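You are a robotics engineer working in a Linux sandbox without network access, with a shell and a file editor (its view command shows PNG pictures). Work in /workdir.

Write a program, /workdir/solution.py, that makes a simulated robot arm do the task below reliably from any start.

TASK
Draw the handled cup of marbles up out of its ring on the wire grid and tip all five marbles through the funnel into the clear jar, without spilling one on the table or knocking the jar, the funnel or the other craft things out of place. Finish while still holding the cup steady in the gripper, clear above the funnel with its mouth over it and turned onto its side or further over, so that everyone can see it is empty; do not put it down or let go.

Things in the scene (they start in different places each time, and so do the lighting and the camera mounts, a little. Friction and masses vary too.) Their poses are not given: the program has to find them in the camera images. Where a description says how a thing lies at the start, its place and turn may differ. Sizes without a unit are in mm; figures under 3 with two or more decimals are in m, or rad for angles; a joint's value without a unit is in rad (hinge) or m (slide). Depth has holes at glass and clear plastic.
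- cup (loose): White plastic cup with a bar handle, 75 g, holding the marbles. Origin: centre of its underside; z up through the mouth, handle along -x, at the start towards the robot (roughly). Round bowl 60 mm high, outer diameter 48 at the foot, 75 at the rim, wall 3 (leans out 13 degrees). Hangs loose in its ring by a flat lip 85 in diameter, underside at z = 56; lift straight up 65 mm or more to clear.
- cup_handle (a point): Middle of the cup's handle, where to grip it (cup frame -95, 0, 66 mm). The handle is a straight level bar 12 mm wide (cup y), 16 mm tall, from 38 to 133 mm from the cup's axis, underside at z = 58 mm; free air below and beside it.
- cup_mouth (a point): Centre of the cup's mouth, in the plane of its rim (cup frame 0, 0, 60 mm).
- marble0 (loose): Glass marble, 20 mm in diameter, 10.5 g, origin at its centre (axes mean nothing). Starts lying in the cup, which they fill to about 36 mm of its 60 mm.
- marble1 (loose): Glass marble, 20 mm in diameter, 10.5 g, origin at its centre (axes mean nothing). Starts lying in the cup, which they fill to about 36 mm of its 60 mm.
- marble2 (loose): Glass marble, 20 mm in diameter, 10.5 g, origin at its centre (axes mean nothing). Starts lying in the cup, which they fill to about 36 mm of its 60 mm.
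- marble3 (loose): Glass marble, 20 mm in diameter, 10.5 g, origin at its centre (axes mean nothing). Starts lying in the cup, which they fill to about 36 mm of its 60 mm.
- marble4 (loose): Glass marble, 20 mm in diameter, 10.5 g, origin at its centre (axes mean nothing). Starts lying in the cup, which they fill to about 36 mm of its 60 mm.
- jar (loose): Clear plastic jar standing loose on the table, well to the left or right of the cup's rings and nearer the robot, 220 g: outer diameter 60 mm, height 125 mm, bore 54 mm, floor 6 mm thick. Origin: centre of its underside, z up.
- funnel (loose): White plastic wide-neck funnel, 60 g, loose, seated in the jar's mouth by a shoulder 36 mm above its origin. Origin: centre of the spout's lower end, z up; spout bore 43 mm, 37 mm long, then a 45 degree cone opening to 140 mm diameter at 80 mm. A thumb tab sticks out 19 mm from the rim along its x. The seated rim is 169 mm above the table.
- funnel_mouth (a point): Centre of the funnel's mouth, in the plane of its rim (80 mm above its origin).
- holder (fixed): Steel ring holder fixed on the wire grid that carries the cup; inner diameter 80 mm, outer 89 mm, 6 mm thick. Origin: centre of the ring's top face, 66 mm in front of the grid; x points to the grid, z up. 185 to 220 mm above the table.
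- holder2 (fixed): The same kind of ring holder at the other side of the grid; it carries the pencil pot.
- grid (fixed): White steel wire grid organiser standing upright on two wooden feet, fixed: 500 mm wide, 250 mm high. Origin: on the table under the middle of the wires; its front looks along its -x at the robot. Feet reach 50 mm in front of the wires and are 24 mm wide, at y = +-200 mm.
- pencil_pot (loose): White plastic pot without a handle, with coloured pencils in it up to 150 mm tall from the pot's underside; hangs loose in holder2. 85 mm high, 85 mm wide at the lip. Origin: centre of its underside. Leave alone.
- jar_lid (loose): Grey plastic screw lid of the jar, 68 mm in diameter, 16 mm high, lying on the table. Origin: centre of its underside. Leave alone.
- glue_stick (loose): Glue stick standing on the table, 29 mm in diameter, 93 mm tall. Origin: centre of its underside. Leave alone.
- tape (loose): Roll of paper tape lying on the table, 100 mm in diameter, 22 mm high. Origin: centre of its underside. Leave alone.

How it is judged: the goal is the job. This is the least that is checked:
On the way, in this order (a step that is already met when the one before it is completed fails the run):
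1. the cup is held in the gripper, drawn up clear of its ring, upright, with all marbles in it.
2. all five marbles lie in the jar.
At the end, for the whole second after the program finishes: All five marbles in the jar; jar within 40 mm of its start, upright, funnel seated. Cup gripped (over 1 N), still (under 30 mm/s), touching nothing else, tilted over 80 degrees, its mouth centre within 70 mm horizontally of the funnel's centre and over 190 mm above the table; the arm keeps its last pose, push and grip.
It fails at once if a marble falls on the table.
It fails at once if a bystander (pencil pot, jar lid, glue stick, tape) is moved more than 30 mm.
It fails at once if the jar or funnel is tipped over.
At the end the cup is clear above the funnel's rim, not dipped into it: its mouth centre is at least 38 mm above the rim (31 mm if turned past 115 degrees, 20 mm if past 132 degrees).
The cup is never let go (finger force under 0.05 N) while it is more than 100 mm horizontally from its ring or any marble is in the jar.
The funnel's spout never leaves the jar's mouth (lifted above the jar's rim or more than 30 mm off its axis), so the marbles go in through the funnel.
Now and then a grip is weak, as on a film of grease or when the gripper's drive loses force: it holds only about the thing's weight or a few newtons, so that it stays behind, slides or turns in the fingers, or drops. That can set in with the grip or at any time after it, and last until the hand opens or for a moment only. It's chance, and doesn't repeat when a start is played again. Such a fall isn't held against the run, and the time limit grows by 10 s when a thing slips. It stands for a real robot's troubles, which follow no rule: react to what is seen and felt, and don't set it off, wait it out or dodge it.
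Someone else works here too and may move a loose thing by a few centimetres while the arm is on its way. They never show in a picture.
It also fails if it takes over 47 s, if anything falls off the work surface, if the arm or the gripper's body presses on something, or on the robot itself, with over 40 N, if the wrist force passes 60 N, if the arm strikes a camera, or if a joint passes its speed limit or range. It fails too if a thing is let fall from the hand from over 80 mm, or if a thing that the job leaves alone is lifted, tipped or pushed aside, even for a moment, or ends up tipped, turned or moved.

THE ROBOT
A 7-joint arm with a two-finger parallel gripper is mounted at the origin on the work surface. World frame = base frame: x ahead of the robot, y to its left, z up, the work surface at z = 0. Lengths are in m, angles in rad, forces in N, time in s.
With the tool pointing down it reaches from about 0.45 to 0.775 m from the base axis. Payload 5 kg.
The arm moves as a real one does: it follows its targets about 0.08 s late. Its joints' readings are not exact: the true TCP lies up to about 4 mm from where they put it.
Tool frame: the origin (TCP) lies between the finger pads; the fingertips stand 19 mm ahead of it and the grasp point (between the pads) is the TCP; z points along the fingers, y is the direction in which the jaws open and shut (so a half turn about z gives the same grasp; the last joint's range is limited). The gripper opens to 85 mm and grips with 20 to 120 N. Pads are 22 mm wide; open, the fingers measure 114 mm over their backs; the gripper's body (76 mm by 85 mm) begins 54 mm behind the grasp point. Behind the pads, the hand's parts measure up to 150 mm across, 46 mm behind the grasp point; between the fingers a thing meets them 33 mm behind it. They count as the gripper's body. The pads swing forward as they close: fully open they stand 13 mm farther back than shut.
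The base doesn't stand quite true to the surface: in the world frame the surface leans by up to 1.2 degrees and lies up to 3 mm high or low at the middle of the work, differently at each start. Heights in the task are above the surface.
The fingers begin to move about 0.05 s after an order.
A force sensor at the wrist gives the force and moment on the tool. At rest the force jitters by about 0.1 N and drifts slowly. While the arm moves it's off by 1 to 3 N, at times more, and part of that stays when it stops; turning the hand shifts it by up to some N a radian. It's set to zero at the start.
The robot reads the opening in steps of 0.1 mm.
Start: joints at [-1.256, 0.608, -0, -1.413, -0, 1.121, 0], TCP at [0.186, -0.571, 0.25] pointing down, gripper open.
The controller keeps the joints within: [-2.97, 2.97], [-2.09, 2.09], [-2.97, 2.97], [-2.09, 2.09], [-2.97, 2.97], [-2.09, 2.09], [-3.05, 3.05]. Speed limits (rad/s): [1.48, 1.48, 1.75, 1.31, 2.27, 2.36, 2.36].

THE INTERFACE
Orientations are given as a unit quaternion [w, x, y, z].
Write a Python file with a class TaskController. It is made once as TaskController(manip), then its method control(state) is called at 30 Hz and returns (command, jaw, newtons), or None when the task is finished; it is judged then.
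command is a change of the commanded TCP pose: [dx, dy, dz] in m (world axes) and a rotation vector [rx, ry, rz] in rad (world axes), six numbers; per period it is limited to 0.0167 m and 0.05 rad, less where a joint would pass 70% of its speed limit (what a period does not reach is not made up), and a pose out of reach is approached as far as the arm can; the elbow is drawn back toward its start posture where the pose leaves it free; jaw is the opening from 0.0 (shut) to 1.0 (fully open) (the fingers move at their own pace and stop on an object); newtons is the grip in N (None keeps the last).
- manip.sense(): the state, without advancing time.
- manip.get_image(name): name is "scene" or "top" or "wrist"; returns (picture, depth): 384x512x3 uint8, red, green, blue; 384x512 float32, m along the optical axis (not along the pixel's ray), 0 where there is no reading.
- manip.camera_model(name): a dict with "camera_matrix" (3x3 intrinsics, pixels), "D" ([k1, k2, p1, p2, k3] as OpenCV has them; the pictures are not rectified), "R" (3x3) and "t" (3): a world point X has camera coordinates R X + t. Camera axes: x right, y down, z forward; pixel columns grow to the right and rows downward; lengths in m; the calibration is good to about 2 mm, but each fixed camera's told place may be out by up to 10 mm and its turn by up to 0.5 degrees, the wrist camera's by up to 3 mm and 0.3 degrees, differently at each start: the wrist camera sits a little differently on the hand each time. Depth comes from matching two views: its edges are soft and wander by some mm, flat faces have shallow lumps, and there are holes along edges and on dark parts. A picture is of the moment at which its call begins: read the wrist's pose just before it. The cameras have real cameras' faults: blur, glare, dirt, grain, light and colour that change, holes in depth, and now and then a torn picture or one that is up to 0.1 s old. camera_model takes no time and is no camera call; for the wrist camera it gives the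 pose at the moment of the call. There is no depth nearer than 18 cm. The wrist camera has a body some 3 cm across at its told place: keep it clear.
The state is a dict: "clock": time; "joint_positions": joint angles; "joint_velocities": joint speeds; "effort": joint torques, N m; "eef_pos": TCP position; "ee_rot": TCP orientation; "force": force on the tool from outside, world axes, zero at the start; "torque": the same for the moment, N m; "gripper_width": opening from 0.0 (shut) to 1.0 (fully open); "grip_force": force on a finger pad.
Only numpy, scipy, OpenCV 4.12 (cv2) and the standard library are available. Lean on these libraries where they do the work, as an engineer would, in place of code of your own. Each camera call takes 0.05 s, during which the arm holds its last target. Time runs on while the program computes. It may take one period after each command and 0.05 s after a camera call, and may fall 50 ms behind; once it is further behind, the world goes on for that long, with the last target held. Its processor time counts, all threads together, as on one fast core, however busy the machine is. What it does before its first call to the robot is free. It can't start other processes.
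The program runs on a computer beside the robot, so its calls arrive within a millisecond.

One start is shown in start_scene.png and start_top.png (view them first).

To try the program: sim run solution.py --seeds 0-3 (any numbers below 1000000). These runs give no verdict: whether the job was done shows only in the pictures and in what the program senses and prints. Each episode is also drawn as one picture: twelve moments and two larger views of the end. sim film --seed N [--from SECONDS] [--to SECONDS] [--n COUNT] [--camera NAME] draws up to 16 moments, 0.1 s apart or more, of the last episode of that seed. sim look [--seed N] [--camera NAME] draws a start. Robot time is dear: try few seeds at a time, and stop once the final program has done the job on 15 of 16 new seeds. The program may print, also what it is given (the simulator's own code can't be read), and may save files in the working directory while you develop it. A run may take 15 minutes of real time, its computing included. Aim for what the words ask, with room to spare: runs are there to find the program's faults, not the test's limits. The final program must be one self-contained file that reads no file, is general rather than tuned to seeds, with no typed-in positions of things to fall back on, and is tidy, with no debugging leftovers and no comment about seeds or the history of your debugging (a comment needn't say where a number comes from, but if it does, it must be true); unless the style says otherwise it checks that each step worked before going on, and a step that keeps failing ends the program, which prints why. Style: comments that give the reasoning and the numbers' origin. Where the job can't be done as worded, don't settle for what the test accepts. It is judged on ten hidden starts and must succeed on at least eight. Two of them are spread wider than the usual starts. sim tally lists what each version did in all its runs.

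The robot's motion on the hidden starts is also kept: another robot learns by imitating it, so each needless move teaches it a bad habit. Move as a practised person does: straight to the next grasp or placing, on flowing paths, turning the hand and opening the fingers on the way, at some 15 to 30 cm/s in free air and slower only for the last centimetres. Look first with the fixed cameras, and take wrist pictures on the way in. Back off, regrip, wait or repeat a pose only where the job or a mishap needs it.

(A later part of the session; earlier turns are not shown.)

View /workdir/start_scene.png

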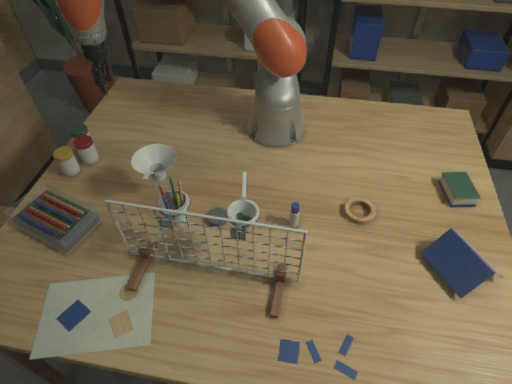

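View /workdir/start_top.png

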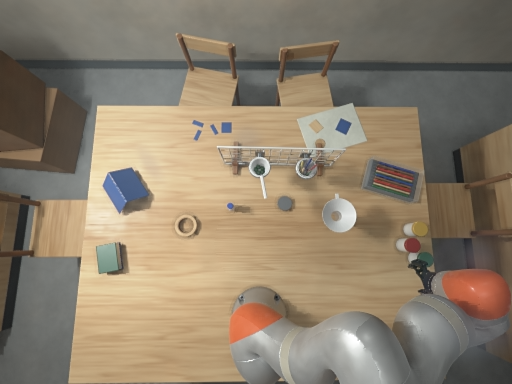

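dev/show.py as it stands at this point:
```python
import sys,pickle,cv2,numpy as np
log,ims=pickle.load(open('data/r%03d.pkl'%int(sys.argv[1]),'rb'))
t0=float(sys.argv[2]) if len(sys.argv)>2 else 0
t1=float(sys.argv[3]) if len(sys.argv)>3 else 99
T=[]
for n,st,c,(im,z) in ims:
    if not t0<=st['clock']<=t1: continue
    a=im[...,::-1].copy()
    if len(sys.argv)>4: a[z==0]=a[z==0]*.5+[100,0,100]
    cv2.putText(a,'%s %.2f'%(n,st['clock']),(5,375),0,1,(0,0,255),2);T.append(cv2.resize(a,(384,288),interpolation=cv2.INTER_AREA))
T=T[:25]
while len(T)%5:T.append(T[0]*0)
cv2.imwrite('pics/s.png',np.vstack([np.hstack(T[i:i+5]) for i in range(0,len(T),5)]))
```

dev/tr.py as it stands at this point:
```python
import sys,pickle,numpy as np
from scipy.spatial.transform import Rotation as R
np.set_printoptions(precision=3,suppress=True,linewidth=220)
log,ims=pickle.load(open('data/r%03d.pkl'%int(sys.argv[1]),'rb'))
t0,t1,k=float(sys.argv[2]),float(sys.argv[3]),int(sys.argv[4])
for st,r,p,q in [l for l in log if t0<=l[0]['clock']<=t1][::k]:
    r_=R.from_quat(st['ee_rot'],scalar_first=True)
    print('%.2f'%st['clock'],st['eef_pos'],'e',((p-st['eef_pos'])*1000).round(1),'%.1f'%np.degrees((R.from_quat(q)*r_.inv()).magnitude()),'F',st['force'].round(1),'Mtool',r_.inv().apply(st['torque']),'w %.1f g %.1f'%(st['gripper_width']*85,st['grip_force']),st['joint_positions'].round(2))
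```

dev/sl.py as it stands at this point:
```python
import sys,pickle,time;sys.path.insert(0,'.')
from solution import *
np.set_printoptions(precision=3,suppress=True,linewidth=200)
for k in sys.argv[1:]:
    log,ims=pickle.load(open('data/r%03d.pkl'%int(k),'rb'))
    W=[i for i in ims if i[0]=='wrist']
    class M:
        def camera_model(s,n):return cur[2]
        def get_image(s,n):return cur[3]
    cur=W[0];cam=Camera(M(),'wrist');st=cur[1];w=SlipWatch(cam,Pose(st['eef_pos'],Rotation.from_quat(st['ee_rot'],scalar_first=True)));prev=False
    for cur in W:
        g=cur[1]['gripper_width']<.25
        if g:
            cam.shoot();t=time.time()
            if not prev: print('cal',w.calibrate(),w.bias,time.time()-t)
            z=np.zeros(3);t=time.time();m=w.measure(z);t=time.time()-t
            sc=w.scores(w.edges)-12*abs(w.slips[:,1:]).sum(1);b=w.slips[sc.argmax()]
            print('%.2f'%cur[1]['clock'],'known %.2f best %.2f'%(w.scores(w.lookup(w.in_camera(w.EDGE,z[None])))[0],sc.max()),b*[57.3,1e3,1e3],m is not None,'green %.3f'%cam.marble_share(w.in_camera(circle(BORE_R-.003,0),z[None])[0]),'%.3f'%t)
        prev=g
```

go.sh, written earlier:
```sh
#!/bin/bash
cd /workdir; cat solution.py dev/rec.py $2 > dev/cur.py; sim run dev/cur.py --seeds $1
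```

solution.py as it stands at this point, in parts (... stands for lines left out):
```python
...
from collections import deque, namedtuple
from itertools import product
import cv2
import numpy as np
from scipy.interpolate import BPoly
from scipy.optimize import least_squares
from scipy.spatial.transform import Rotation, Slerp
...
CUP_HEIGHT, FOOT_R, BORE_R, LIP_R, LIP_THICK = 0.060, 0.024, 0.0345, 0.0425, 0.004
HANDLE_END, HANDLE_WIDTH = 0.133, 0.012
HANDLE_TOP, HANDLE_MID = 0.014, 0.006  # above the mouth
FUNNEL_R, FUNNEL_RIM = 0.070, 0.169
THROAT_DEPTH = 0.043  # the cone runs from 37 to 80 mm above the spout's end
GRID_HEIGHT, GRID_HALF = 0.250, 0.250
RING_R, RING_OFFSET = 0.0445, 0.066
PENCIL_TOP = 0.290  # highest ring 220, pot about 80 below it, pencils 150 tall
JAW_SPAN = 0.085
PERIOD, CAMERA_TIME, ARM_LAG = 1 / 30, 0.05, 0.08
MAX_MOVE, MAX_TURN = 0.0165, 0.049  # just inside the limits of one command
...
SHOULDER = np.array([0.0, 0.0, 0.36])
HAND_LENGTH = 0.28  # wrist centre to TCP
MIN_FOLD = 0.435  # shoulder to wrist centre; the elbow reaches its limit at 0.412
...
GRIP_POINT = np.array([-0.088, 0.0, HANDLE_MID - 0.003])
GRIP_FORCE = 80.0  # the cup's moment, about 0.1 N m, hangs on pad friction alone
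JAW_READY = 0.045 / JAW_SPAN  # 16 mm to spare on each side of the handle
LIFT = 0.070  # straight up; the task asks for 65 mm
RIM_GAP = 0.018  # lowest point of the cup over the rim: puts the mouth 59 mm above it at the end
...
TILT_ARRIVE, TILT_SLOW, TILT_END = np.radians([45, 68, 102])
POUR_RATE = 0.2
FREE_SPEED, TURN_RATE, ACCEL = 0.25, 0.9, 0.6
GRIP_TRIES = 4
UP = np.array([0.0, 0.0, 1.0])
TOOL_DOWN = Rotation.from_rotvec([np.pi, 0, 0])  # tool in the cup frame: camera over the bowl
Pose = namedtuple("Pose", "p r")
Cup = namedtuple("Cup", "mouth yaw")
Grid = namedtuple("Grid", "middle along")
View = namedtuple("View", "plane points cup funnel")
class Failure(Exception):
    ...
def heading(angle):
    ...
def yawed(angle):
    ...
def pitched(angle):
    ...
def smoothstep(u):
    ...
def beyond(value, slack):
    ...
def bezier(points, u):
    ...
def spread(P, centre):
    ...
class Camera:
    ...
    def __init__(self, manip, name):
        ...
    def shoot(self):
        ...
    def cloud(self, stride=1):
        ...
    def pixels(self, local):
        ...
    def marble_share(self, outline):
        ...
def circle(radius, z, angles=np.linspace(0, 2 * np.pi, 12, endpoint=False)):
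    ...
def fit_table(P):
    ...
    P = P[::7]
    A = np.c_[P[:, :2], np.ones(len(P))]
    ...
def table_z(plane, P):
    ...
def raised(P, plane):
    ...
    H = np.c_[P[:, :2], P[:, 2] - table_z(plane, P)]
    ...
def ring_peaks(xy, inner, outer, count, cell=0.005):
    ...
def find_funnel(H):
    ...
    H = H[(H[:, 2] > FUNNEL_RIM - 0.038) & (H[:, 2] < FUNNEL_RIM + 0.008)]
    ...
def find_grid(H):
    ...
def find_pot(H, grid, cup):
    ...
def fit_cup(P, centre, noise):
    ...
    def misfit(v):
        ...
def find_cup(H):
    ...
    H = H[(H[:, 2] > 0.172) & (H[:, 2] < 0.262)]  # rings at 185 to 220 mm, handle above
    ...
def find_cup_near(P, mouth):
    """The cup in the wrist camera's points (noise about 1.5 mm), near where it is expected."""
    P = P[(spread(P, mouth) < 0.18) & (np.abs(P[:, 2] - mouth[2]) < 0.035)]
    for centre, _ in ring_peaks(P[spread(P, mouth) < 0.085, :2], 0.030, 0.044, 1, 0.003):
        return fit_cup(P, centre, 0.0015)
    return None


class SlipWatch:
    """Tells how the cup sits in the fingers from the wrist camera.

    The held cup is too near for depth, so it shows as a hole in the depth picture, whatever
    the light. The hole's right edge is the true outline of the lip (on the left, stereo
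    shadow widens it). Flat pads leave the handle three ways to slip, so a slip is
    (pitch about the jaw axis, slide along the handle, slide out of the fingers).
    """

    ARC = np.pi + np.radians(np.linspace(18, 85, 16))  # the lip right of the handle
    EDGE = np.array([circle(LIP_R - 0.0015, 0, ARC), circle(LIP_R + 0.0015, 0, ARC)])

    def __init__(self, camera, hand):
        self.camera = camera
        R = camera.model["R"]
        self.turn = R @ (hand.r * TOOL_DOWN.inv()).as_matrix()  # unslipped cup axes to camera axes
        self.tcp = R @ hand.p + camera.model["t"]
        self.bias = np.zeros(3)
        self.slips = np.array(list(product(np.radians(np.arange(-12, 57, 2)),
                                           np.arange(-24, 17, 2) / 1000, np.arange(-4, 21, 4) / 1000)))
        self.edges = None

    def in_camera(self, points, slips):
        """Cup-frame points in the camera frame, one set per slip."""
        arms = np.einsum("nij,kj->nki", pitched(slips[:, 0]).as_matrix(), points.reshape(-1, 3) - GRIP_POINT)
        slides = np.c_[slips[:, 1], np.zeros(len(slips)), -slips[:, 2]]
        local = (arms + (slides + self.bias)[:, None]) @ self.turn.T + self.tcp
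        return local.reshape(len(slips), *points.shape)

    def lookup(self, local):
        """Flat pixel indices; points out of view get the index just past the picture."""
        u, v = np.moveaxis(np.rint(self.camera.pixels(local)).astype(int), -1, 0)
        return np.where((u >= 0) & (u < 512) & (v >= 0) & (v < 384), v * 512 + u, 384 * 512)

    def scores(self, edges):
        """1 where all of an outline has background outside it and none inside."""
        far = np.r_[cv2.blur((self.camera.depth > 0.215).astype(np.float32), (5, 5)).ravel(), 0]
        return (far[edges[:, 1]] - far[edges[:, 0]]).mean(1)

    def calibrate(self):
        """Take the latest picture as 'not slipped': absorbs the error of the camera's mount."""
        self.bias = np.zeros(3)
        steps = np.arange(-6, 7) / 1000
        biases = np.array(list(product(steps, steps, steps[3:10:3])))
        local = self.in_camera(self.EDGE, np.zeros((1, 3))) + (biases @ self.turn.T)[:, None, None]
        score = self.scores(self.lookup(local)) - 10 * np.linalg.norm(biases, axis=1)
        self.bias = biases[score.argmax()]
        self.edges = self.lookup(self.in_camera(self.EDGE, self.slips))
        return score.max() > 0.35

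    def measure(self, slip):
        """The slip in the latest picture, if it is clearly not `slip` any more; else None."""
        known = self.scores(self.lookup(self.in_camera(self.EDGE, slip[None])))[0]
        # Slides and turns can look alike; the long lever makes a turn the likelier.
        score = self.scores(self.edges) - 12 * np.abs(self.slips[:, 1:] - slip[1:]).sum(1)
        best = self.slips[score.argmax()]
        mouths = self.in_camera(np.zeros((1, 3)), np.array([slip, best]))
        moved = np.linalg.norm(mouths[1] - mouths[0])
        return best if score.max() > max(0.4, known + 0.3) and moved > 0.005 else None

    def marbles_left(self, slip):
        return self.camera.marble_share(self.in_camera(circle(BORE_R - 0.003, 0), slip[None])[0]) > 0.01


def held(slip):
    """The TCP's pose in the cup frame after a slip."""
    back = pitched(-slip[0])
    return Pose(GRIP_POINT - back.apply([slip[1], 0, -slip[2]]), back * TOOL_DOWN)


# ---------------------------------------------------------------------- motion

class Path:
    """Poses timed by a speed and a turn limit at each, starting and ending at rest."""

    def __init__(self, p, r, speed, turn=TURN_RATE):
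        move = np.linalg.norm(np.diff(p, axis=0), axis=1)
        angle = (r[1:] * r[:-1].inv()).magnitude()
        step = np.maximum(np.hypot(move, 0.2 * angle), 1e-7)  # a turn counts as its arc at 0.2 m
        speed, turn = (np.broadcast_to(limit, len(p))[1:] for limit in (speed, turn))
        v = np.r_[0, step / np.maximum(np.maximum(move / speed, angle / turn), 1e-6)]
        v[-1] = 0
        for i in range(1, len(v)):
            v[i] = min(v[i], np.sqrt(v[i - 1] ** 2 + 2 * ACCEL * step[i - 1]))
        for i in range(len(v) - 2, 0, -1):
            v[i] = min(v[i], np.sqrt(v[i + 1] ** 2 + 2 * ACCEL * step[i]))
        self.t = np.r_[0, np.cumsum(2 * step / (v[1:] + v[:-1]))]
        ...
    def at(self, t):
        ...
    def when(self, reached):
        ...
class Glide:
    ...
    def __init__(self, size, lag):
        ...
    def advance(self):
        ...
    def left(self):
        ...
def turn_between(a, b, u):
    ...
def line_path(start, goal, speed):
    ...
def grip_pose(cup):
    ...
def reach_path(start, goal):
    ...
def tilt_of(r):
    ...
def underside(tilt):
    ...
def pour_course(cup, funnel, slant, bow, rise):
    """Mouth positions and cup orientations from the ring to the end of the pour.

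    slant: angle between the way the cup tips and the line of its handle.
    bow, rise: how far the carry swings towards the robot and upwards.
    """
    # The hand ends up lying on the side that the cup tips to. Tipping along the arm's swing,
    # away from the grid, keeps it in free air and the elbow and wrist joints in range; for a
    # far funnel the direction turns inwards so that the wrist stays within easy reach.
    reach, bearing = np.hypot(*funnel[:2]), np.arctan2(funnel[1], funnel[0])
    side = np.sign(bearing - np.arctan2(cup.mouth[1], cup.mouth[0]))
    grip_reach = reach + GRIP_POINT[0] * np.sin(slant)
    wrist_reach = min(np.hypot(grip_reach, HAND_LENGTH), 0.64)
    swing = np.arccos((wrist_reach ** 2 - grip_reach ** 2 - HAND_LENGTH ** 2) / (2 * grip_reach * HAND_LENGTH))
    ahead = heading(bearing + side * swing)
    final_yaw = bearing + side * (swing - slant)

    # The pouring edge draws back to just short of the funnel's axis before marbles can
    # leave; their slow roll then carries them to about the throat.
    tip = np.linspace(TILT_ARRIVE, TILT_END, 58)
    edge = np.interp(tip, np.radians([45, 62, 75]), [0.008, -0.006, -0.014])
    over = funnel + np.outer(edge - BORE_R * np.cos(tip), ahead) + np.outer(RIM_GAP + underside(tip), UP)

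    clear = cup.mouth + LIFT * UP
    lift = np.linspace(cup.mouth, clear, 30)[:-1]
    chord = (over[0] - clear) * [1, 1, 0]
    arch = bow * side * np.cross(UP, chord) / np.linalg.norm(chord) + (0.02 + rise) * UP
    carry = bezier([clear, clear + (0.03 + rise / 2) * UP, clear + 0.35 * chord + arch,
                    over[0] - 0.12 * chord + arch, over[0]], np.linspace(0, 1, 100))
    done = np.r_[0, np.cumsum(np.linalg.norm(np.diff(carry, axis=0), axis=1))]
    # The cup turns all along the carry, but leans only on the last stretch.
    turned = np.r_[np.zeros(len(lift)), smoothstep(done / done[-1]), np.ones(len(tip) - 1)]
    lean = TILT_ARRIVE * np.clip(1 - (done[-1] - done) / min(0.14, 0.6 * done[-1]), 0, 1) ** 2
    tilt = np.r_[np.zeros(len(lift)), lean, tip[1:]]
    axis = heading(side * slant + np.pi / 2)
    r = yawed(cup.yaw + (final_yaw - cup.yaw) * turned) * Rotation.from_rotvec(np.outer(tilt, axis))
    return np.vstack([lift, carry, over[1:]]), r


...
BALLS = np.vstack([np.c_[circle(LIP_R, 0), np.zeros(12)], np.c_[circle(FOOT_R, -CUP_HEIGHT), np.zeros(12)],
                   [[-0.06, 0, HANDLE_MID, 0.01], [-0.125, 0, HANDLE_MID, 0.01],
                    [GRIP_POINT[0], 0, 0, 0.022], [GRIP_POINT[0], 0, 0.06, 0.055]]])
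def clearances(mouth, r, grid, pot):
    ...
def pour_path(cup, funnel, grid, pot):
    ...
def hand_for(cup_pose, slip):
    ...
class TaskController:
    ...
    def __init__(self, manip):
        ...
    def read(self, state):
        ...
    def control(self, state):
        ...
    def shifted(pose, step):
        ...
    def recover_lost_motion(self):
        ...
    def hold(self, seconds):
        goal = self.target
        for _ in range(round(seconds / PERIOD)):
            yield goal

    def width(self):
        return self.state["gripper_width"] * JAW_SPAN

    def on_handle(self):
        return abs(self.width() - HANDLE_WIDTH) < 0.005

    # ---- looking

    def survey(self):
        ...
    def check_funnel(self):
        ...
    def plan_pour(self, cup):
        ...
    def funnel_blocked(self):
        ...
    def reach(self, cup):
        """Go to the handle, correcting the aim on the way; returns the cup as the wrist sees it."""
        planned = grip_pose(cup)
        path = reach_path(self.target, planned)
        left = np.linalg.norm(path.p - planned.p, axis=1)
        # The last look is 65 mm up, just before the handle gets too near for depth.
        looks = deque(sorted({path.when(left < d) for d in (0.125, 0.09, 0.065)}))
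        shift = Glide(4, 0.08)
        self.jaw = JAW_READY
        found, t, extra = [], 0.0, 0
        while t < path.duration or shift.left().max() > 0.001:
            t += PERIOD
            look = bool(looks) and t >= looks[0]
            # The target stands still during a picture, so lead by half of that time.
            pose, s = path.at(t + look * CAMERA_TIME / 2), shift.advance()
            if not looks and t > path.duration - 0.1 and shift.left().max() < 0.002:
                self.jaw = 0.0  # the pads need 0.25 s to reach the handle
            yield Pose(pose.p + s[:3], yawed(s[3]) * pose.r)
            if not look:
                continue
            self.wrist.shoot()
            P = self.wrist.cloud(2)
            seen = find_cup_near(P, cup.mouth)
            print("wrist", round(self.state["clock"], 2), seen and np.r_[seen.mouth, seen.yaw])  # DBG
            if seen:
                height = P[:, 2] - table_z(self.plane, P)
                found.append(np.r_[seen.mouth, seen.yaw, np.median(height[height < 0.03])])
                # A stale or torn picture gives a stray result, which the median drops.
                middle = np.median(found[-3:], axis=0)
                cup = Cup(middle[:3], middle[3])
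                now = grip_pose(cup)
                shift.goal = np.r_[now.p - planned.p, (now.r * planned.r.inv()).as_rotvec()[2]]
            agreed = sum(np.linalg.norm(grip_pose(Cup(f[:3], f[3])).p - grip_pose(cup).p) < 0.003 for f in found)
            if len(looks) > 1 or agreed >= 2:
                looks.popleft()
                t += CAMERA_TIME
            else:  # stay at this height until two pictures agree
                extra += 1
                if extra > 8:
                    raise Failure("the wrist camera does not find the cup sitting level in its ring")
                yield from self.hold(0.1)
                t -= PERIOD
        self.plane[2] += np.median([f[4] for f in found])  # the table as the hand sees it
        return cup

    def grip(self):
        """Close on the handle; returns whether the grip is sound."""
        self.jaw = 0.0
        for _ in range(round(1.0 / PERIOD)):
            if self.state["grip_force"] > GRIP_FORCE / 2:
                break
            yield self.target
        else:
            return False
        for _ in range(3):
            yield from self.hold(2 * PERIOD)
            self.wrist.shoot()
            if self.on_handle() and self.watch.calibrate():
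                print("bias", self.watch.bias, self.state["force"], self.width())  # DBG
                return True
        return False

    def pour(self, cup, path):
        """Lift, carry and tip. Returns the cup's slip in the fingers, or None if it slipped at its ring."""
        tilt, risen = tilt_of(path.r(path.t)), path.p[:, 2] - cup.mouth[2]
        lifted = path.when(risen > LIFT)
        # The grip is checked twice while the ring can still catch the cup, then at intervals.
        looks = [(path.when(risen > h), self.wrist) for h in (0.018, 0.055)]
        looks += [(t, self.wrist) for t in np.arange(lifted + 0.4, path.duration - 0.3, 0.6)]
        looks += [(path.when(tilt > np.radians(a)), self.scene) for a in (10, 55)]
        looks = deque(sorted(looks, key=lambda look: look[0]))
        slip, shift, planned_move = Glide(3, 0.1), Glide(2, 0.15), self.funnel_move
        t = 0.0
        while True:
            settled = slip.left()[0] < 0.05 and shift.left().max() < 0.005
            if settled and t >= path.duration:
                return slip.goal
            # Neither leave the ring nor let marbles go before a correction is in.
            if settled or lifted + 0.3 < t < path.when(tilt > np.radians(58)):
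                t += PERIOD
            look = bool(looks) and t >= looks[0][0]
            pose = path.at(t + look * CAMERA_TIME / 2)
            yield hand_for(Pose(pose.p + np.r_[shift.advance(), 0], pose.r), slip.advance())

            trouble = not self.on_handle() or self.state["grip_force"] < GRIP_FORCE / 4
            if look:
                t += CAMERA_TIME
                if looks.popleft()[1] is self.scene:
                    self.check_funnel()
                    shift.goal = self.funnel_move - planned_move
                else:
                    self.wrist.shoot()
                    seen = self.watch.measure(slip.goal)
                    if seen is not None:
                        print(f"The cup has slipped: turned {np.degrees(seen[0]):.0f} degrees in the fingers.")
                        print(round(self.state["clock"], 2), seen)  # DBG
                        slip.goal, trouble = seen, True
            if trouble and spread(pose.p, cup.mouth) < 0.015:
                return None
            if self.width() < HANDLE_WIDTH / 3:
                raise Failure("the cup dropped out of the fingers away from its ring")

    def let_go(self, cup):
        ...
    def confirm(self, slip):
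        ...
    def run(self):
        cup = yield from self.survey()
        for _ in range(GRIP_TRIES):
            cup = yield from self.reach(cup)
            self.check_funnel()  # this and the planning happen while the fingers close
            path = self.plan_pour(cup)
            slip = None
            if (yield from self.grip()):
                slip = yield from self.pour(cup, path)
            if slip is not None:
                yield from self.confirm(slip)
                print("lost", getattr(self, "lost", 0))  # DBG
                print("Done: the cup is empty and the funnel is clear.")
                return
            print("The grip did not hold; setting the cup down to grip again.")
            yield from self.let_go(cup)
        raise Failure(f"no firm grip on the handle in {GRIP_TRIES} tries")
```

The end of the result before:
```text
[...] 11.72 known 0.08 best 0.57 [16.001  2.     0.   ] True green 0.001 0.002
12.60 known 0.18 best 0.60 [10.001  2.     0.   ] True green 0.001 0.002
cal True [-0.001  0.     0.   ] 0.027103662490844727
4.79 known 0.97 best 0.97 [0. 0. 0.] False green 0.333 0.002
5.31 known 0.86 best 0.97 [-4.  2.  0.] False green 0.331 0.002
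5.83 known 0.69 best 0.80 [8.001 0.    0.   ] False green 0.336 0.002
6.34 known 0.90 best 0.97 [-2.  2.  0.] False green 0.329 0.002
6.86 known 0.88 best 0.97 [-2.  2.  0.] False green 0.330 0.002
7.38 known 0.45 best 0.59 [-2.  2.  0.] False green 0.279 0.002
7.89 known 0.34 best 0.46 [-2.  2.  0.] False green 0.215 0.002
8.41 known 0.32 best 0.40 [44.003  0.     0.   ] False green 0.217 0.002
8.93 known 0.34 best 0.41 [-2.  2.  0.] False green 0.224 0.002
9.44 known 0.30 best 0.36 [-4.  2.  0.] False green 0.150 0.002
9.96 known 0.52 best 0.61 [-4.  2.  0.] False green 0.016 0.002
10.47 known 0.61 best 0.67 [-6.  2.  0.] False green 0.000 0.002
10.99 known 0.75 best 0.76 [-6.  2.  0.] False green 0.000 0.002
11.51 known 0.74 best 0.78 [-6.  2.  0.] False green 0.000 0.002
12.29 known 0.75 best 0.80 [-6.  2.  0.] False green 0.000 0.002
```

```bash
cd /workdir; python dev/show.py 0 3.5 13; python dev/tr.py 0 4.6 5.9 1 | cut -c1-125
```

View /workdir/pics/s.png

```text
4.60 [ 0.516 -0.047  0.219] e [0. 0. 0.] 0.0 F [ 0.4  0.5 -0.3] Mtool [ 0.006  0.006 -0.001] w 29.3 g 0.0 [-0.24  0.49  0.19 
4.63 [ 0.516 -0.047  0.219] e [ 0. -0.  0.] 0.0 F [ 0.3  0.7 -0.3] Mtool [-0.013  0.012 -0.02 ] w 24.4 g 0.0 [-0.24  0.49  0.
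4.67 [ 0.516 -0.047  0.219] e [ 0.  0. -0.] 0.0 F [ 0.1  0.4 -0.1] Mtool [-0.016  0.018 -0.002] w 19.3 g 0.0 [-0.23  0.48  0.
4.70 [ 0.516 -0.047  0.219] e [ 0. -0. -0.] 0.0 F [-0.1  0.4 -0.1] Mtool [-0.005  0.01  -0.002] w 14.3 g 0.0 [-0.23  0.48  0.
4.73 [ 0.516 -0.047  0.219] e [ 0.  0. -0.] 0.0 F [0.4 0.7 2.3] Mtool [ 0.114  0.117 -0.091] w 10.8 g 80.0 [-0.23  0.48  0.18
4.77 [ 0.516 -0.047  0.219] e [-0. -0. -0.] 0.0 F [-0.   1.1  1.9] Mtool [-0.041  0.043 -0.019] w 10.8 g 78.8 [-0.23  0.48  0
4.80 [ 0.516 -0.047  0.219] e [-0.1 -0.  -0.1] 0.0 F [0.1 1.  1.9] Mtool [-0.051  0.045 -0.037] w 10.8 g 78.8 [-0.23  0.48  0
4.83 [ 0.516 -0.047  0.219] e [-0.1 -0.  -0.1] 0.0 F [-0.   0.8  1.8] Mtool [-0.059  0.038 -0.013] w 10.8 g 78.8 [-0.23  0.48
4.87 [ 0.516 -0.047  0.219] e [-0.1 -0.  -0.1] 0.0 F [0.2 0.7 1.7] Mtool [-0.045  0.034 -0.015] w 10.8 g 78.8 [-0.23  0.48  0
4.90 [ 0.516 -0.047  0.219] e [-0.1 -0.  -0.1] 0.0 F [-0.1  0.7  2. ] Mtool [-0.064  0.031 -0.011] w 10.8 g 78.8 [-0.22  0.48
4.93 [ 0.516 -0.047  0.219] e [-0.  -0.  -0.1] 0.0 F [-0.1  0.8  1.9] Mtool [-0.061  0.041 -0.019] w 10.8 g 78.8 [-0.22  0.48
4.97 [ 0.516 -0.047  0.219] e [-0.1 -0.   1.5] 0.0 F [-0.2  0.8  1.7] Mtool [-0.071  0.039 -0.022] w 10.8 g 78.8 [-0.22  0.48
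5.00 [ 0.516 -0.047  0.219] e [-0.  -0.   4.1] 0.0 F [0.4 0.4 0.5] Mtool [-0.047  0.147 -0.028] w 10.8 g 78.8 [-0.22  0.48  0
5.08 [ 0.516 -0.047  0.22 ] e [ 0.1 -0.   5.4] 0.0 F [ 0.2  0.9 -2.4] Mtool [-0.004 -0.101 -0.022] w 10.8 g 78.3 [-0.22  0.48
5.12 [ 0.516 -0.047  0.221] e [ 0.1 -0.   7.1] 0.0 F [ 0.2  0.6 -2.9] Mtool [-0.018 -0.118  0.009] w 10.8 g 78.3 [-0.22  0.48
5.15 [ 0.516 -0.047  0.222] e [ 0.2 -0.   8.1] 0.0 F [ 0.2  0.5 -2.2] Mtool [-0.02  -0.108 -0.009] w 10.8 g 78.3 [-0.22  0.48
5.18 [ 0.516 -0.047  0.225] e [ 0.2 -0.   8.6] 0.0 F [ 0.2  0.6 -1.6] Mtool [-0.004 -0.119 -0.015] w 10.8 g 78.3 [-0.21  0.47
5.22 [ 0.516 -0.047  0.227] e [ 0.1 -0.   8.8] 0.0 F [ 0.3  0.9 -1.8] Mtool [-0.002 -0.107 -0.01 ] w 10.8 g 78.3 [-0.21  0.47
5.25 [ 0.516 -0.047  0.23 ] e [0.1 0.  8.9] 0.0 F [ 0.1  0.8 -2.2] Mtool [-0.004 -0.115 -0.002] w 10.8 g 78.3 [-0.21  0.47  0
5.28 [ 0.516 -0.047  0.232] e [ 0.1 -0.   9. ] 0.0 F [ 0.   0.4 -1.9] Mtool [-0.002 -0.116 -0.014] w 10.8 g 78.3 [-0.21  0.46
5.32 [ 0.516 -0.047  0.235] e [0.1 0.  9.2] 0.0 F [ 0.   0.5 -1.2] Mtool [-0.022 -0.109 -0.008] w 10.8 g 78.3 [-0.21  0.46  0
5.35 [ 0.516 -0.047  0.238] e [0.1 0.  9.5] 0.0 F [ 0.1  0.  -1.6] Mtool [-0.001 -0.112 -0.015] w 10.8 g 78.3 [-0.21  0.46  0
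5.38 [ 0.516 -0.047  0.24 ] e [0.1 0.  9.9] 0.0 F [ 0.   0.3 -1.9] Mtool [ 0.006 -0.104 -0.007] w 10.8 g 78.3 [-0.21  0.45  0
5.42 [ 0.516 -0.047  0.243] e [ 0.1  0.  10.3] 0.0 F [ 0.3  0.4 -2.1] Mtool [-0.03  -0.117  0.016] w 10.8 g 78.3 [-0.21  0.45
5.45 [ 0.516 -0.047  0.246] e [ 0.1  0.  10.8] 0.0 F [ 0.3  0.4 -2. ] Mtool [-0.021 -0.113 -0.004] w 10.8 g 78.3 [-0.21  0.45
5.48 [ 0.516 -0.047  0.249] e [ 0.1  0.  14.1] 0.0 F [ 0.2  0.8 -1.9] Mtool [ 0.015 -0.121 -0.015] w 10.8 g 78.3 [-0.2   0.44
5.52 [ 0.516 -0.047  0.253] e [ 0.1  0.  17.8] 0.0 F [ 0.4  0.5 -2.9] Mtool [-0.001 -0.088 -0.014] w 10.8 g 78.3 [-0.2   0.44
5.60 [ 0.516 -0.047  0.261] e [-0.1  0.  13.2] 0.0 F [ 0.5  0.9 -2.7] Mtool [-0.001 -0.059  0.003] w 10.8 g 78.4 [-0.2   0.43
5.63 [ 0.516 -0.047  0.265] e [ 0.1 -0.  14.5] 0.0 F [ 0.3  1.  -3.5] Mtool [-0.025 -0.145 -0.   ] w 10.8 g 78.3 [-0.2   0.42
5.67 [ 0.516 -0.047  0.269] e [ 0.1  0.  15. ] 0.0 F [ 0.2  0.2 -2.1] Mtool [-0.017 -0.122 -0.004] w 10.8 g 78.3 [-0.2   0.42
5.70 [ 0.516 -0.047  0.273] e [ 0.1  0.  15.5] 0.0 F [ 0.   0.3 -2. ] Mtool [-0.018 -0.103 -0.015] w 10.8 g 78.3 [-0.2   0.41
5.73 [ 0.516 -0.047  0.278] e [-0.  -1.1 15.9] 0.1 F [ 0.   1.2 -1.7] Mtool [-0.002 -0.094 -0.025] w 10.8 g 78.3 [-0.2   0.41
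5.77 [ 0.516 -0.047  0.282] e [-0.2 -4.4 15.4] 0.3 F [ 0.1  1.5 -2. ] Mtool [ 0.015 -0.116 -0.008] w 10.8 g 78.3 [-0.2   0.4 
5.80 [ 0.516 -0.048  0.287] e [-0.4 -8.7 13.4] 0.7 F [ 0.4  2.7 -1.3] Mtool [ 0.129 -0.142 -0.017] w 10.8 g 78.3 [-0.2   0.4 
5.83 [ 0.516 -0.049  0.292] e [ -0.6 -12.7  10.7] 1.4 F [ 0.4  3.6 -0.1] Mtool [ 0.195 -0.124 -0.04 ] w 10.8 g 78.3 [-0.2   0
5.87 [ 0.516 -0.052  0.296] e [ -0.7 -15.6   7.8] 2.1 F [0.7 3.4 0.4] Mtool [ 0.173 -0.136 -0.021] w 10.8 g 78.3 [-0.2   0.39
5.90 [ 0.516 -0.056  0.299] e [ -0.6 -17.4   5.3] 3.0 F [-0.1  2.8  0.3] Mtool [ 0.134 -0.118 -0.047] w 10.8 g 78.3 [-0.21  0
```

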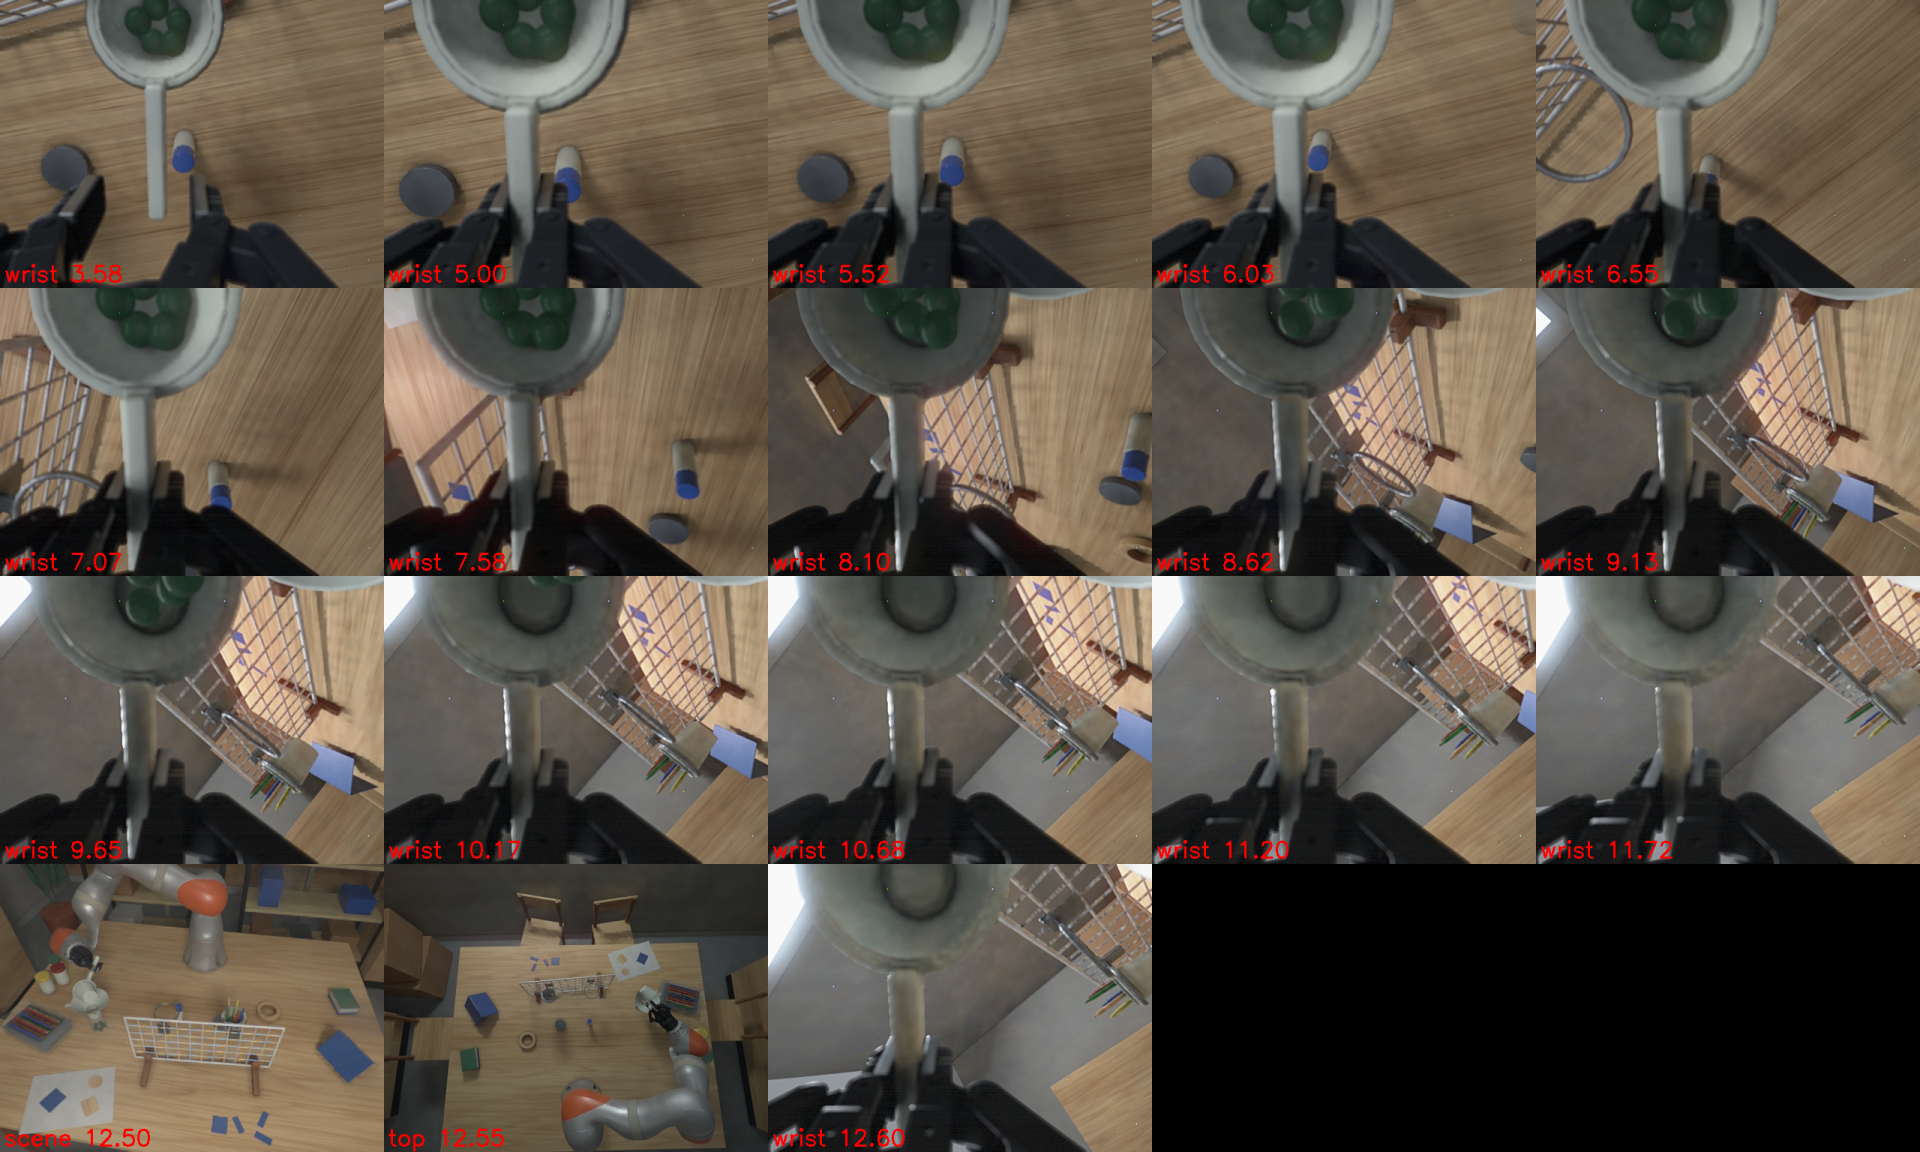

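```bash
cd /workdir; python - <<'E'
s=open('solution.py').read()
a=s.index("class SlipWatch");b=s.index("def held(")
s=s[:a]+'''class SlipWatch:
    """Tells how the cup sits in the fingers from the wrist camera.

    Flat pads leave the handle three ways to slip, so a slip is (pitch about the jaw axis,
    slide along the handle, slide out of the fingers). The held cup is too near for depth and
    shows as a hole in the depth picture, whatever the light. The hole's right edge is the
    cup's true outline; on the left stereo shadow widens it, so there colour edges are used.
    """

    ARC = np.radians(np.linspace(18, 85, 14))  # the lip in view on each side of the handle
    RIGHT, LEFT = np.pi + ARC, np.pi - ARC
    # Pairs of points just inside and just outside each outline.
    LIP = np.array([circle(LIP_R - 0.0015, 0, np.r_[RIGHT, LEFT]), circle(LIP_R + 0.0015, 0, np.r_[RIGHT, LEFT])])
    BAR = np.array([[[x, y - HANDLE_WIDTH / 2, -0.002] for x in np.linspace(-0.07, -0.05, 10)]
                    for y in (0.001, -0.001)])

    def __init__(self, camera, hand):
        self.camera = camera
        R = camera.model["R"]
        self.turn = R @ (hand.r * TOOL_DOWN.inv()).as_matrix()  # unslipped cup axes to camera axes
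        self.tcp = R @ hand.p + camera.model["t"]
        self.sideways = 0.0
        self.slips = np.array(list(product(np.radians(np.arange(-12, 58, 3)),
                                           np.arange(-20, 21, 2) / 1000, np.arange(0, 17, 4) / 1000)))

    def in_camera(self, points, slips):
        """Cup-frame points in the camera frame, one set per slip."""
        arms = (points.reshape(-1, 3) - GRIP_POINT) @ pitched(-slips[:, 0]).as_matrix()
        slides = np.c_[slips[:, 1], np.full(len(slips), self.sideways), -slips[:, 2]]
        local = (arms + slides[:, None]) @ self.turn.T + self.tcp
        return local.reshape(len(slips), *points.shape)

    def lookup(self, local):
        """Flat pixel indices, and whether they are in view."""
        u, v = np.moveaxis(np.rint(self.camera.pixels(local)).astype(int), -1, 0)
        return np.clip(v, 0, 383) * 512 + np.clip(u, 0, 511), (u >= 0) & (u < 512) & (v >= 0) & (v < 384)

    def background(self):
        """Per pixel, how much is seen there that is too far off to be the held cup."""
        return cv2.blur((self.camera.depth > 0.215).astype(np.float32), (5, 5)).ravel()

    def calibrate(self):
        """Find the handle's edge right after gripping; returns whether it is there.

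        The pads centre the handle, so any sideways offset is the camera's mounting error.
        Its other errors cancel, because the same camera aimed the grip.
        """
        self.sideways = 0.0
        offsets = np.linspace(-0.006, 0.006, 25)
        local = self.in_camera(self.BAR, np.zeros((1, 3))) + np.outer(offsets, self.turn[:, 1])[:, None, None]
        far = self.background()[self.lookup(local)[0]]
        score = (far[:, 1] - far[:, 0]).mean(1)
        if score.max() < 0.3:
            return False
        self.sideways = np.mean(offsets[score > 0.8 * score.max()])
        return True

    def measure(self, slip):
        """The slip in the latest picture, if it is clearly not `slip` any more; else None."""
        # Clutter only ever adds holes, so background inside the expected lip is proof.
        far = self.background()
        index, in_view = self.lookup(self.in_camera(circle(LIP_R - 0.002, 0, self.RIGHT), slip[None]))
        self.proof = np.mean(far[index] * in_view)  # DBG
        if np.mean(far[index] * in_view) < 0.35:
            return None
        index, in_view = self.lookup(self.in_camera(self.LIP, self.slips))
        in_view, n = in_view.all(1), len(self.ARC)
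        outline = ((far[index[:, 1]] - far[index[:, 0]]) * in_view)[:, :n].mean(1)
        colour = cv2.blur(self.camera.picture, (3, 3)).reshape(-1, 3).astype(np.float32)
        contrast = np.abs(colour[index[:, 1]] - colour[index[:, 0]]).max(-1)
        edge = (np.minimum(contrast / 30, 1) * in_view)[:, n:].mean(1)
        # Slides and turns can look alike; the long lever makes a turn the likelier.
        score = outline + edge - 12 * np.abs(self.slips[:, 1:] - slip[1:]).sum(1)
        self.best = outline[score.argmax()], edge[score.argmax()]  # DBG
        return self.slips[score.argmax()]

    def marbles_left(self, slip):
        return self.camera.marble_share(self.in_camera(circle(BORE_R - 0.003, 0), slip[None])[0]) > 0.01


'''+s[b:]
s=s.replace('print("bias", self.watch.bias,','print("bias", self.watch.sideways,')
s=s.replace("np.outer(RIM_GAP + underside(tip), UP)","np.outer(gap + underside(tip), UP)")
s=s.replace("    over = funnel + np.outer(edge","    gap = RIM_GAP + np.interp(tip, [TILT_ARRIVE, TILT_SLOW], [0.008, 0])  # room for a sag too small to see\n    over = funnel + np.outer(edge")
s=s.replace('''        self.jaw = 0.0
        for _ in range(round(1.0 / PERIOD)):
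            if self.state["grip_force"] > GRIP_FORCE / 2:
                break
''','''        self.jaw = 0.0
        self.unloaded = deque([self.moment()], maxlen=4)
        for _ in range(round(1.0 / PERIOD)):
            if self.state["grip_force"] > GRIP_FORCE / 2:
                break
            if self.width() > HANDLE_WIDTH + 0.006:
                self.unloaded.append(self.moment())
''')
s=s.replace('''    def on_handle(self):''','''    def moment(self):
        """Moment about the jaw axis, positive for a weight hanging on the bowl's side."""
        return -self.pose.r.inv().apply(self.state["torque"])[1]

    def on_handle(self):''')
s=s.replace('''        # The grip is checked twice while the ring can still catch the cup, then at intervals.
        looks = [(path.when(risen > h), self.wrist) for h in (0.018, 0.055)]
        looks += [(t, self.wrist) for t in np.arange(lifted + 0.4, path.duration - 0.3, 0.6)]
''','''        # The first look at the grip comes while the ring can still catch the cup.
        looks = [(t, self.wrist) for t in np.arange(path.when(risen > 0.055), path.duration - 0.3, 0.6)]
''')
s=s.replace('''        t = 0.0
        while True:''','''        t, loads = 0.0, deque(maxlen=5)
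        while True:''')
s=s.replace('''            if look:
                t += CAMERA_TIME
                if looks''','''            # In the steady rise the wrist feels the cup's moment (1.25 N at 75 mm, about 0.1 N m)
            # to 0.02 N m. With under half of it, the ring still bears the cup.
            if 0.008 < pose.p[2] - cup.mouth[2] < 0.055 and t < lifted:
                loads.append(self.moment() - np.median(self.unloaded))
                self.loads = getattr(self, "loads", []) + [loads[-1]]  # DBG
                trouble |= len(loads) == loads.maxlen and np.median(loads) < 0.045
            if look:
                t += CAMERA_TIME
                if looks''')
s=s.replace('''print(round(self.state["clock"], 2), seen)''','''print(round(self.state["clock"], 2), seen, self.watch.proof, self.watch.best)''')
s=s.replace('''                    if seen is not None:
                        print(f''','''                    self.proofs = getattr(self, "proofs", []) + [self.watch.proof]  # DBG
                    if seen is not None:
                        print(f''')
s=s.replace('''print("lost", getattr(self, "lost", 0))''','''print("lost", getattr(self, "lost", 0), "loads %.3f %.3f" % (min(self.loads), np.median(self.loads)), "proof %.2f" % max(self.proofs))''')
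open('solution.py','w').write(s)
s=open('dev/sl.py').read()
s=s.replace("w.bias","w.sideways");a=s.index("            sc=w");b=s.index("        prev=g")
s=s[:a]+"            print('%.2f'%cur[1]['clock'],'proof %.2f'%w.proof,None if m is None else (m*[57.3,1e3,1e3],np.array(w.best)),'%.3f'%t)\n"+s[b:]
open('dev/sl.py','w').write(s)
E
python dev/sl.py 0 1 | paste - - - -; dev/go.sh 2-5
```

```text
cal True 0.0017499999999999998 0.0018529891967773438	5.00 proof 0.00 None 0.001	5.52 proof 0.00 None 0.001	6.03 proof 0.00 None 0.001
6.55 proof 0.00 None 0.001	7.07 proof 0.00 None 0.001	7.58 proof 0.00 None 0.001	8.10 proof 0.00 None 0.001
8.62 proof 0.00 None 0.001	9.13 proof 0.00 None 0.001	9.65 proof 0.00 None 0.001	10.17 proof 0.00 None 0.001
10.68 proof 0.00 None 0.001	11.20 proof 0.00 None 0.001	11.72 proof 0.00 None 0.001	12.60 proof 0.00 None 0.001
cal True -0.0007500000000000002 0.0014238357543945312	4.79 proof 0.00 None 0.001	5.31 proof 0.00 None 0.001	5.83 proof 0.00 None 0.001
6.34 proof 0.00 None 0.001	6.86 proof 0.00 None 0.001	7.38 proof 0.00 None 0.001	7.89 proof 0.00 None 0.001
8.41 proof 0.00 None 0.001	8.93 proof 0.00 None 0.001	9.44 proof 0.00 None 0.001	9.96 proof 0.00 None 0.001
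10.47 proof 0.00 None 0.001	10.99 proof 0.00 None 0.001	11.51 proof 0.00 None 0.001	12.29 proof 0.00 None 0.001
seed 2: ran (13.24 s, 0.14 s of it while the program computed)
  peaks (forces smoothed over 0.04 s; joint_speed as a share of its limit): {'wrist_N': 5.73, 'joint_speed': 0.64}
  printed:
    wrist 2.88 [ 0.6347 -0.087   0.1902  0.2514]
    wrist 3.17 [ 0.6347 -0.0864  0.1904  0.2493]
    wrist 3.38 [ 0.635  -0.0861  0.1905  0.2475]
    funnel 4.13 [-0.0002  0.001 ]
    plan [0.5332 0.3692 0.1741] [60.     0.16   0.     0.019  0.065  0.463] 2 7.2
    bias -0.0002500000000000002 [-0.1755  0.1644  1.9789] 0.010866861826697893
    funnel 7.22 [-0.0011  0.    ]
    funnel 8.28 [-0.0024 -0.0006]
    throat 0.0
    lost [-0.0008 -0.0021 -0.0005  0.0108  0.0075 -0.0035] loads 0.091 0.106 proof 0.00
    Done: the cup is empty and the funnel is clear.
    rec 2
seed 3: ran (15.89 s, 0.34 s of it while the program computed)
  peaks (forces smoothed over 0.04 s; joint_speed as a share of its limit): {'wrist_N': 5.04, 'joint_speed': 0.53}
  printed:
    wrist 3.17 [ 0.5643 -0.0665  0.2012 -0.1441]
    wrist 3.46 [ 0.5641 -0.0662  0.2014 -0.148 ]
    wrist 3.64 [ 0.5644 -0.0662  0.2015 -0.1513]
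    funnel 4.39 [ 0.     -0.0003]
    plan [ 0.5635 -0.2752  0.1667] [60.     0.     0.     0.014  0.124  0.496] 2 6.2
    bias 0.0002500000000000002 [-1.2706 -0.1808  2.6286] 0.01076135831381733
    The grip did not hold; setting the cup down to grip again.
    wrist 6.56 [ 0.564  -0.0668  0.2016 -0.1449]
    wrist 6.81 [ 0.564  -0.0669  0.2013 -0.1453]
    wrist 7.03 [ 0.5644 -0.067   0.2014 -0.1485]
    funnel 7.78 [-0.0009  0.0009]
    plan [ 0.5633 -0.2759  0.1667] [60.     0.     0.     0.014  0.124  0.496] 2 6.2
    bias 0.0002500000000000002 [-0.8498 -0.0101  2.5035] 0.01076135831381733
    funnel 9.81 [0.     0.0011]
    funnel 10.86 [-0.0024 -0.0002]
    throat 0.0
    lost [-0.      0.     -0.0005 -0.0037  0.0012  0.0028] loads 0.068 0.074 proof 0.00
    Done: the cup is empty and the funnel is clear.
    rec 5
seed 4: ran (13.19 s, 0.19 s of it while the program computed)
  peaks (forces smoothed over 0.04 s; joint_speed as a share of its limit): {'wrist_N': 6.02, 'joint_speed': 0.59}
  printed:
    wrist 2.95 [ 0.5754 -0.0301  0.215   0.258 ]
    wrist 3.23 [ 0.5756 -0.0297  0.2152  0.2528]
    wrist 3.45 [ 0.5758 -0.0295  0.2151  0.2519]
    funnel 4.2 [0.0015 0.0038]
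    plan [0.3658 0.3182 0.1685] [35.     0.05   0.     0.018  0.052  0.449] 2 7.1
    bias 0.0002500000000000002 [0.101 0.053 2.015] 0.010972365339578455
    funnel 7.11 [0.0007 0.0005]
    funnel 8.18 [0.0018 0.0018]
    throat 0.0
    lost [ 0.0001 -0.0016 -0.0005  0.0086  0.0107 -0.0071] loads 0.080 0.096 proof 0.00
    Done: the cup is empty and the funnel is clear.
    rec 4
seed 5: ran (13.93 s, 0.13 s of it while the program computed)
  peaks (forces smoothed over 0.04 s; joint_speed as a share of its limit): {'wrist_N': 6.46, 'joint_speed': 0.6}
  printed:
    wrist 3.71 [ 0.613   0.1509  0.2009 -0.1157]
    wrist 3.99 [ 0.6129  0.1514  0.2012 -0.1208]
    wrist 4.21 [ 0.6129  0.1515  0.2013 -0.1234]
    funnel 4.96 [-0.0002  0.0016]
    plan [ 0.4736 -0.2668  0.1614] [60.     0.1    0.07   0.017  0.036  0.466] 2 7.1
    bias -0.0007500000000000002 [-0.7289 -0.392   2.3617] 0.010866861826697893
    funnel 7.88 [0.0009 0.0005]
    funnel 9.0 [-0.0002  0.0004]
    throat 0.0
    lost [-0.0008  0.0054  0.0005 -0.032   0.0135  0.0043] loads 0.063 0.079 proof 0.00
    Done: the cup is empty and the funnel is clear.
    rec 3
seed 2 drawn, picture: /workdir/pics/film_17_2.png
seed 3 drawn, picture: /workdir/pics/film_17_3.png
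seed 4 drawn, picture: /workdir/pics/film_17_4.png
seed 5 drawn, picture: /workdir/pics/film_17_5.png
4 run
```

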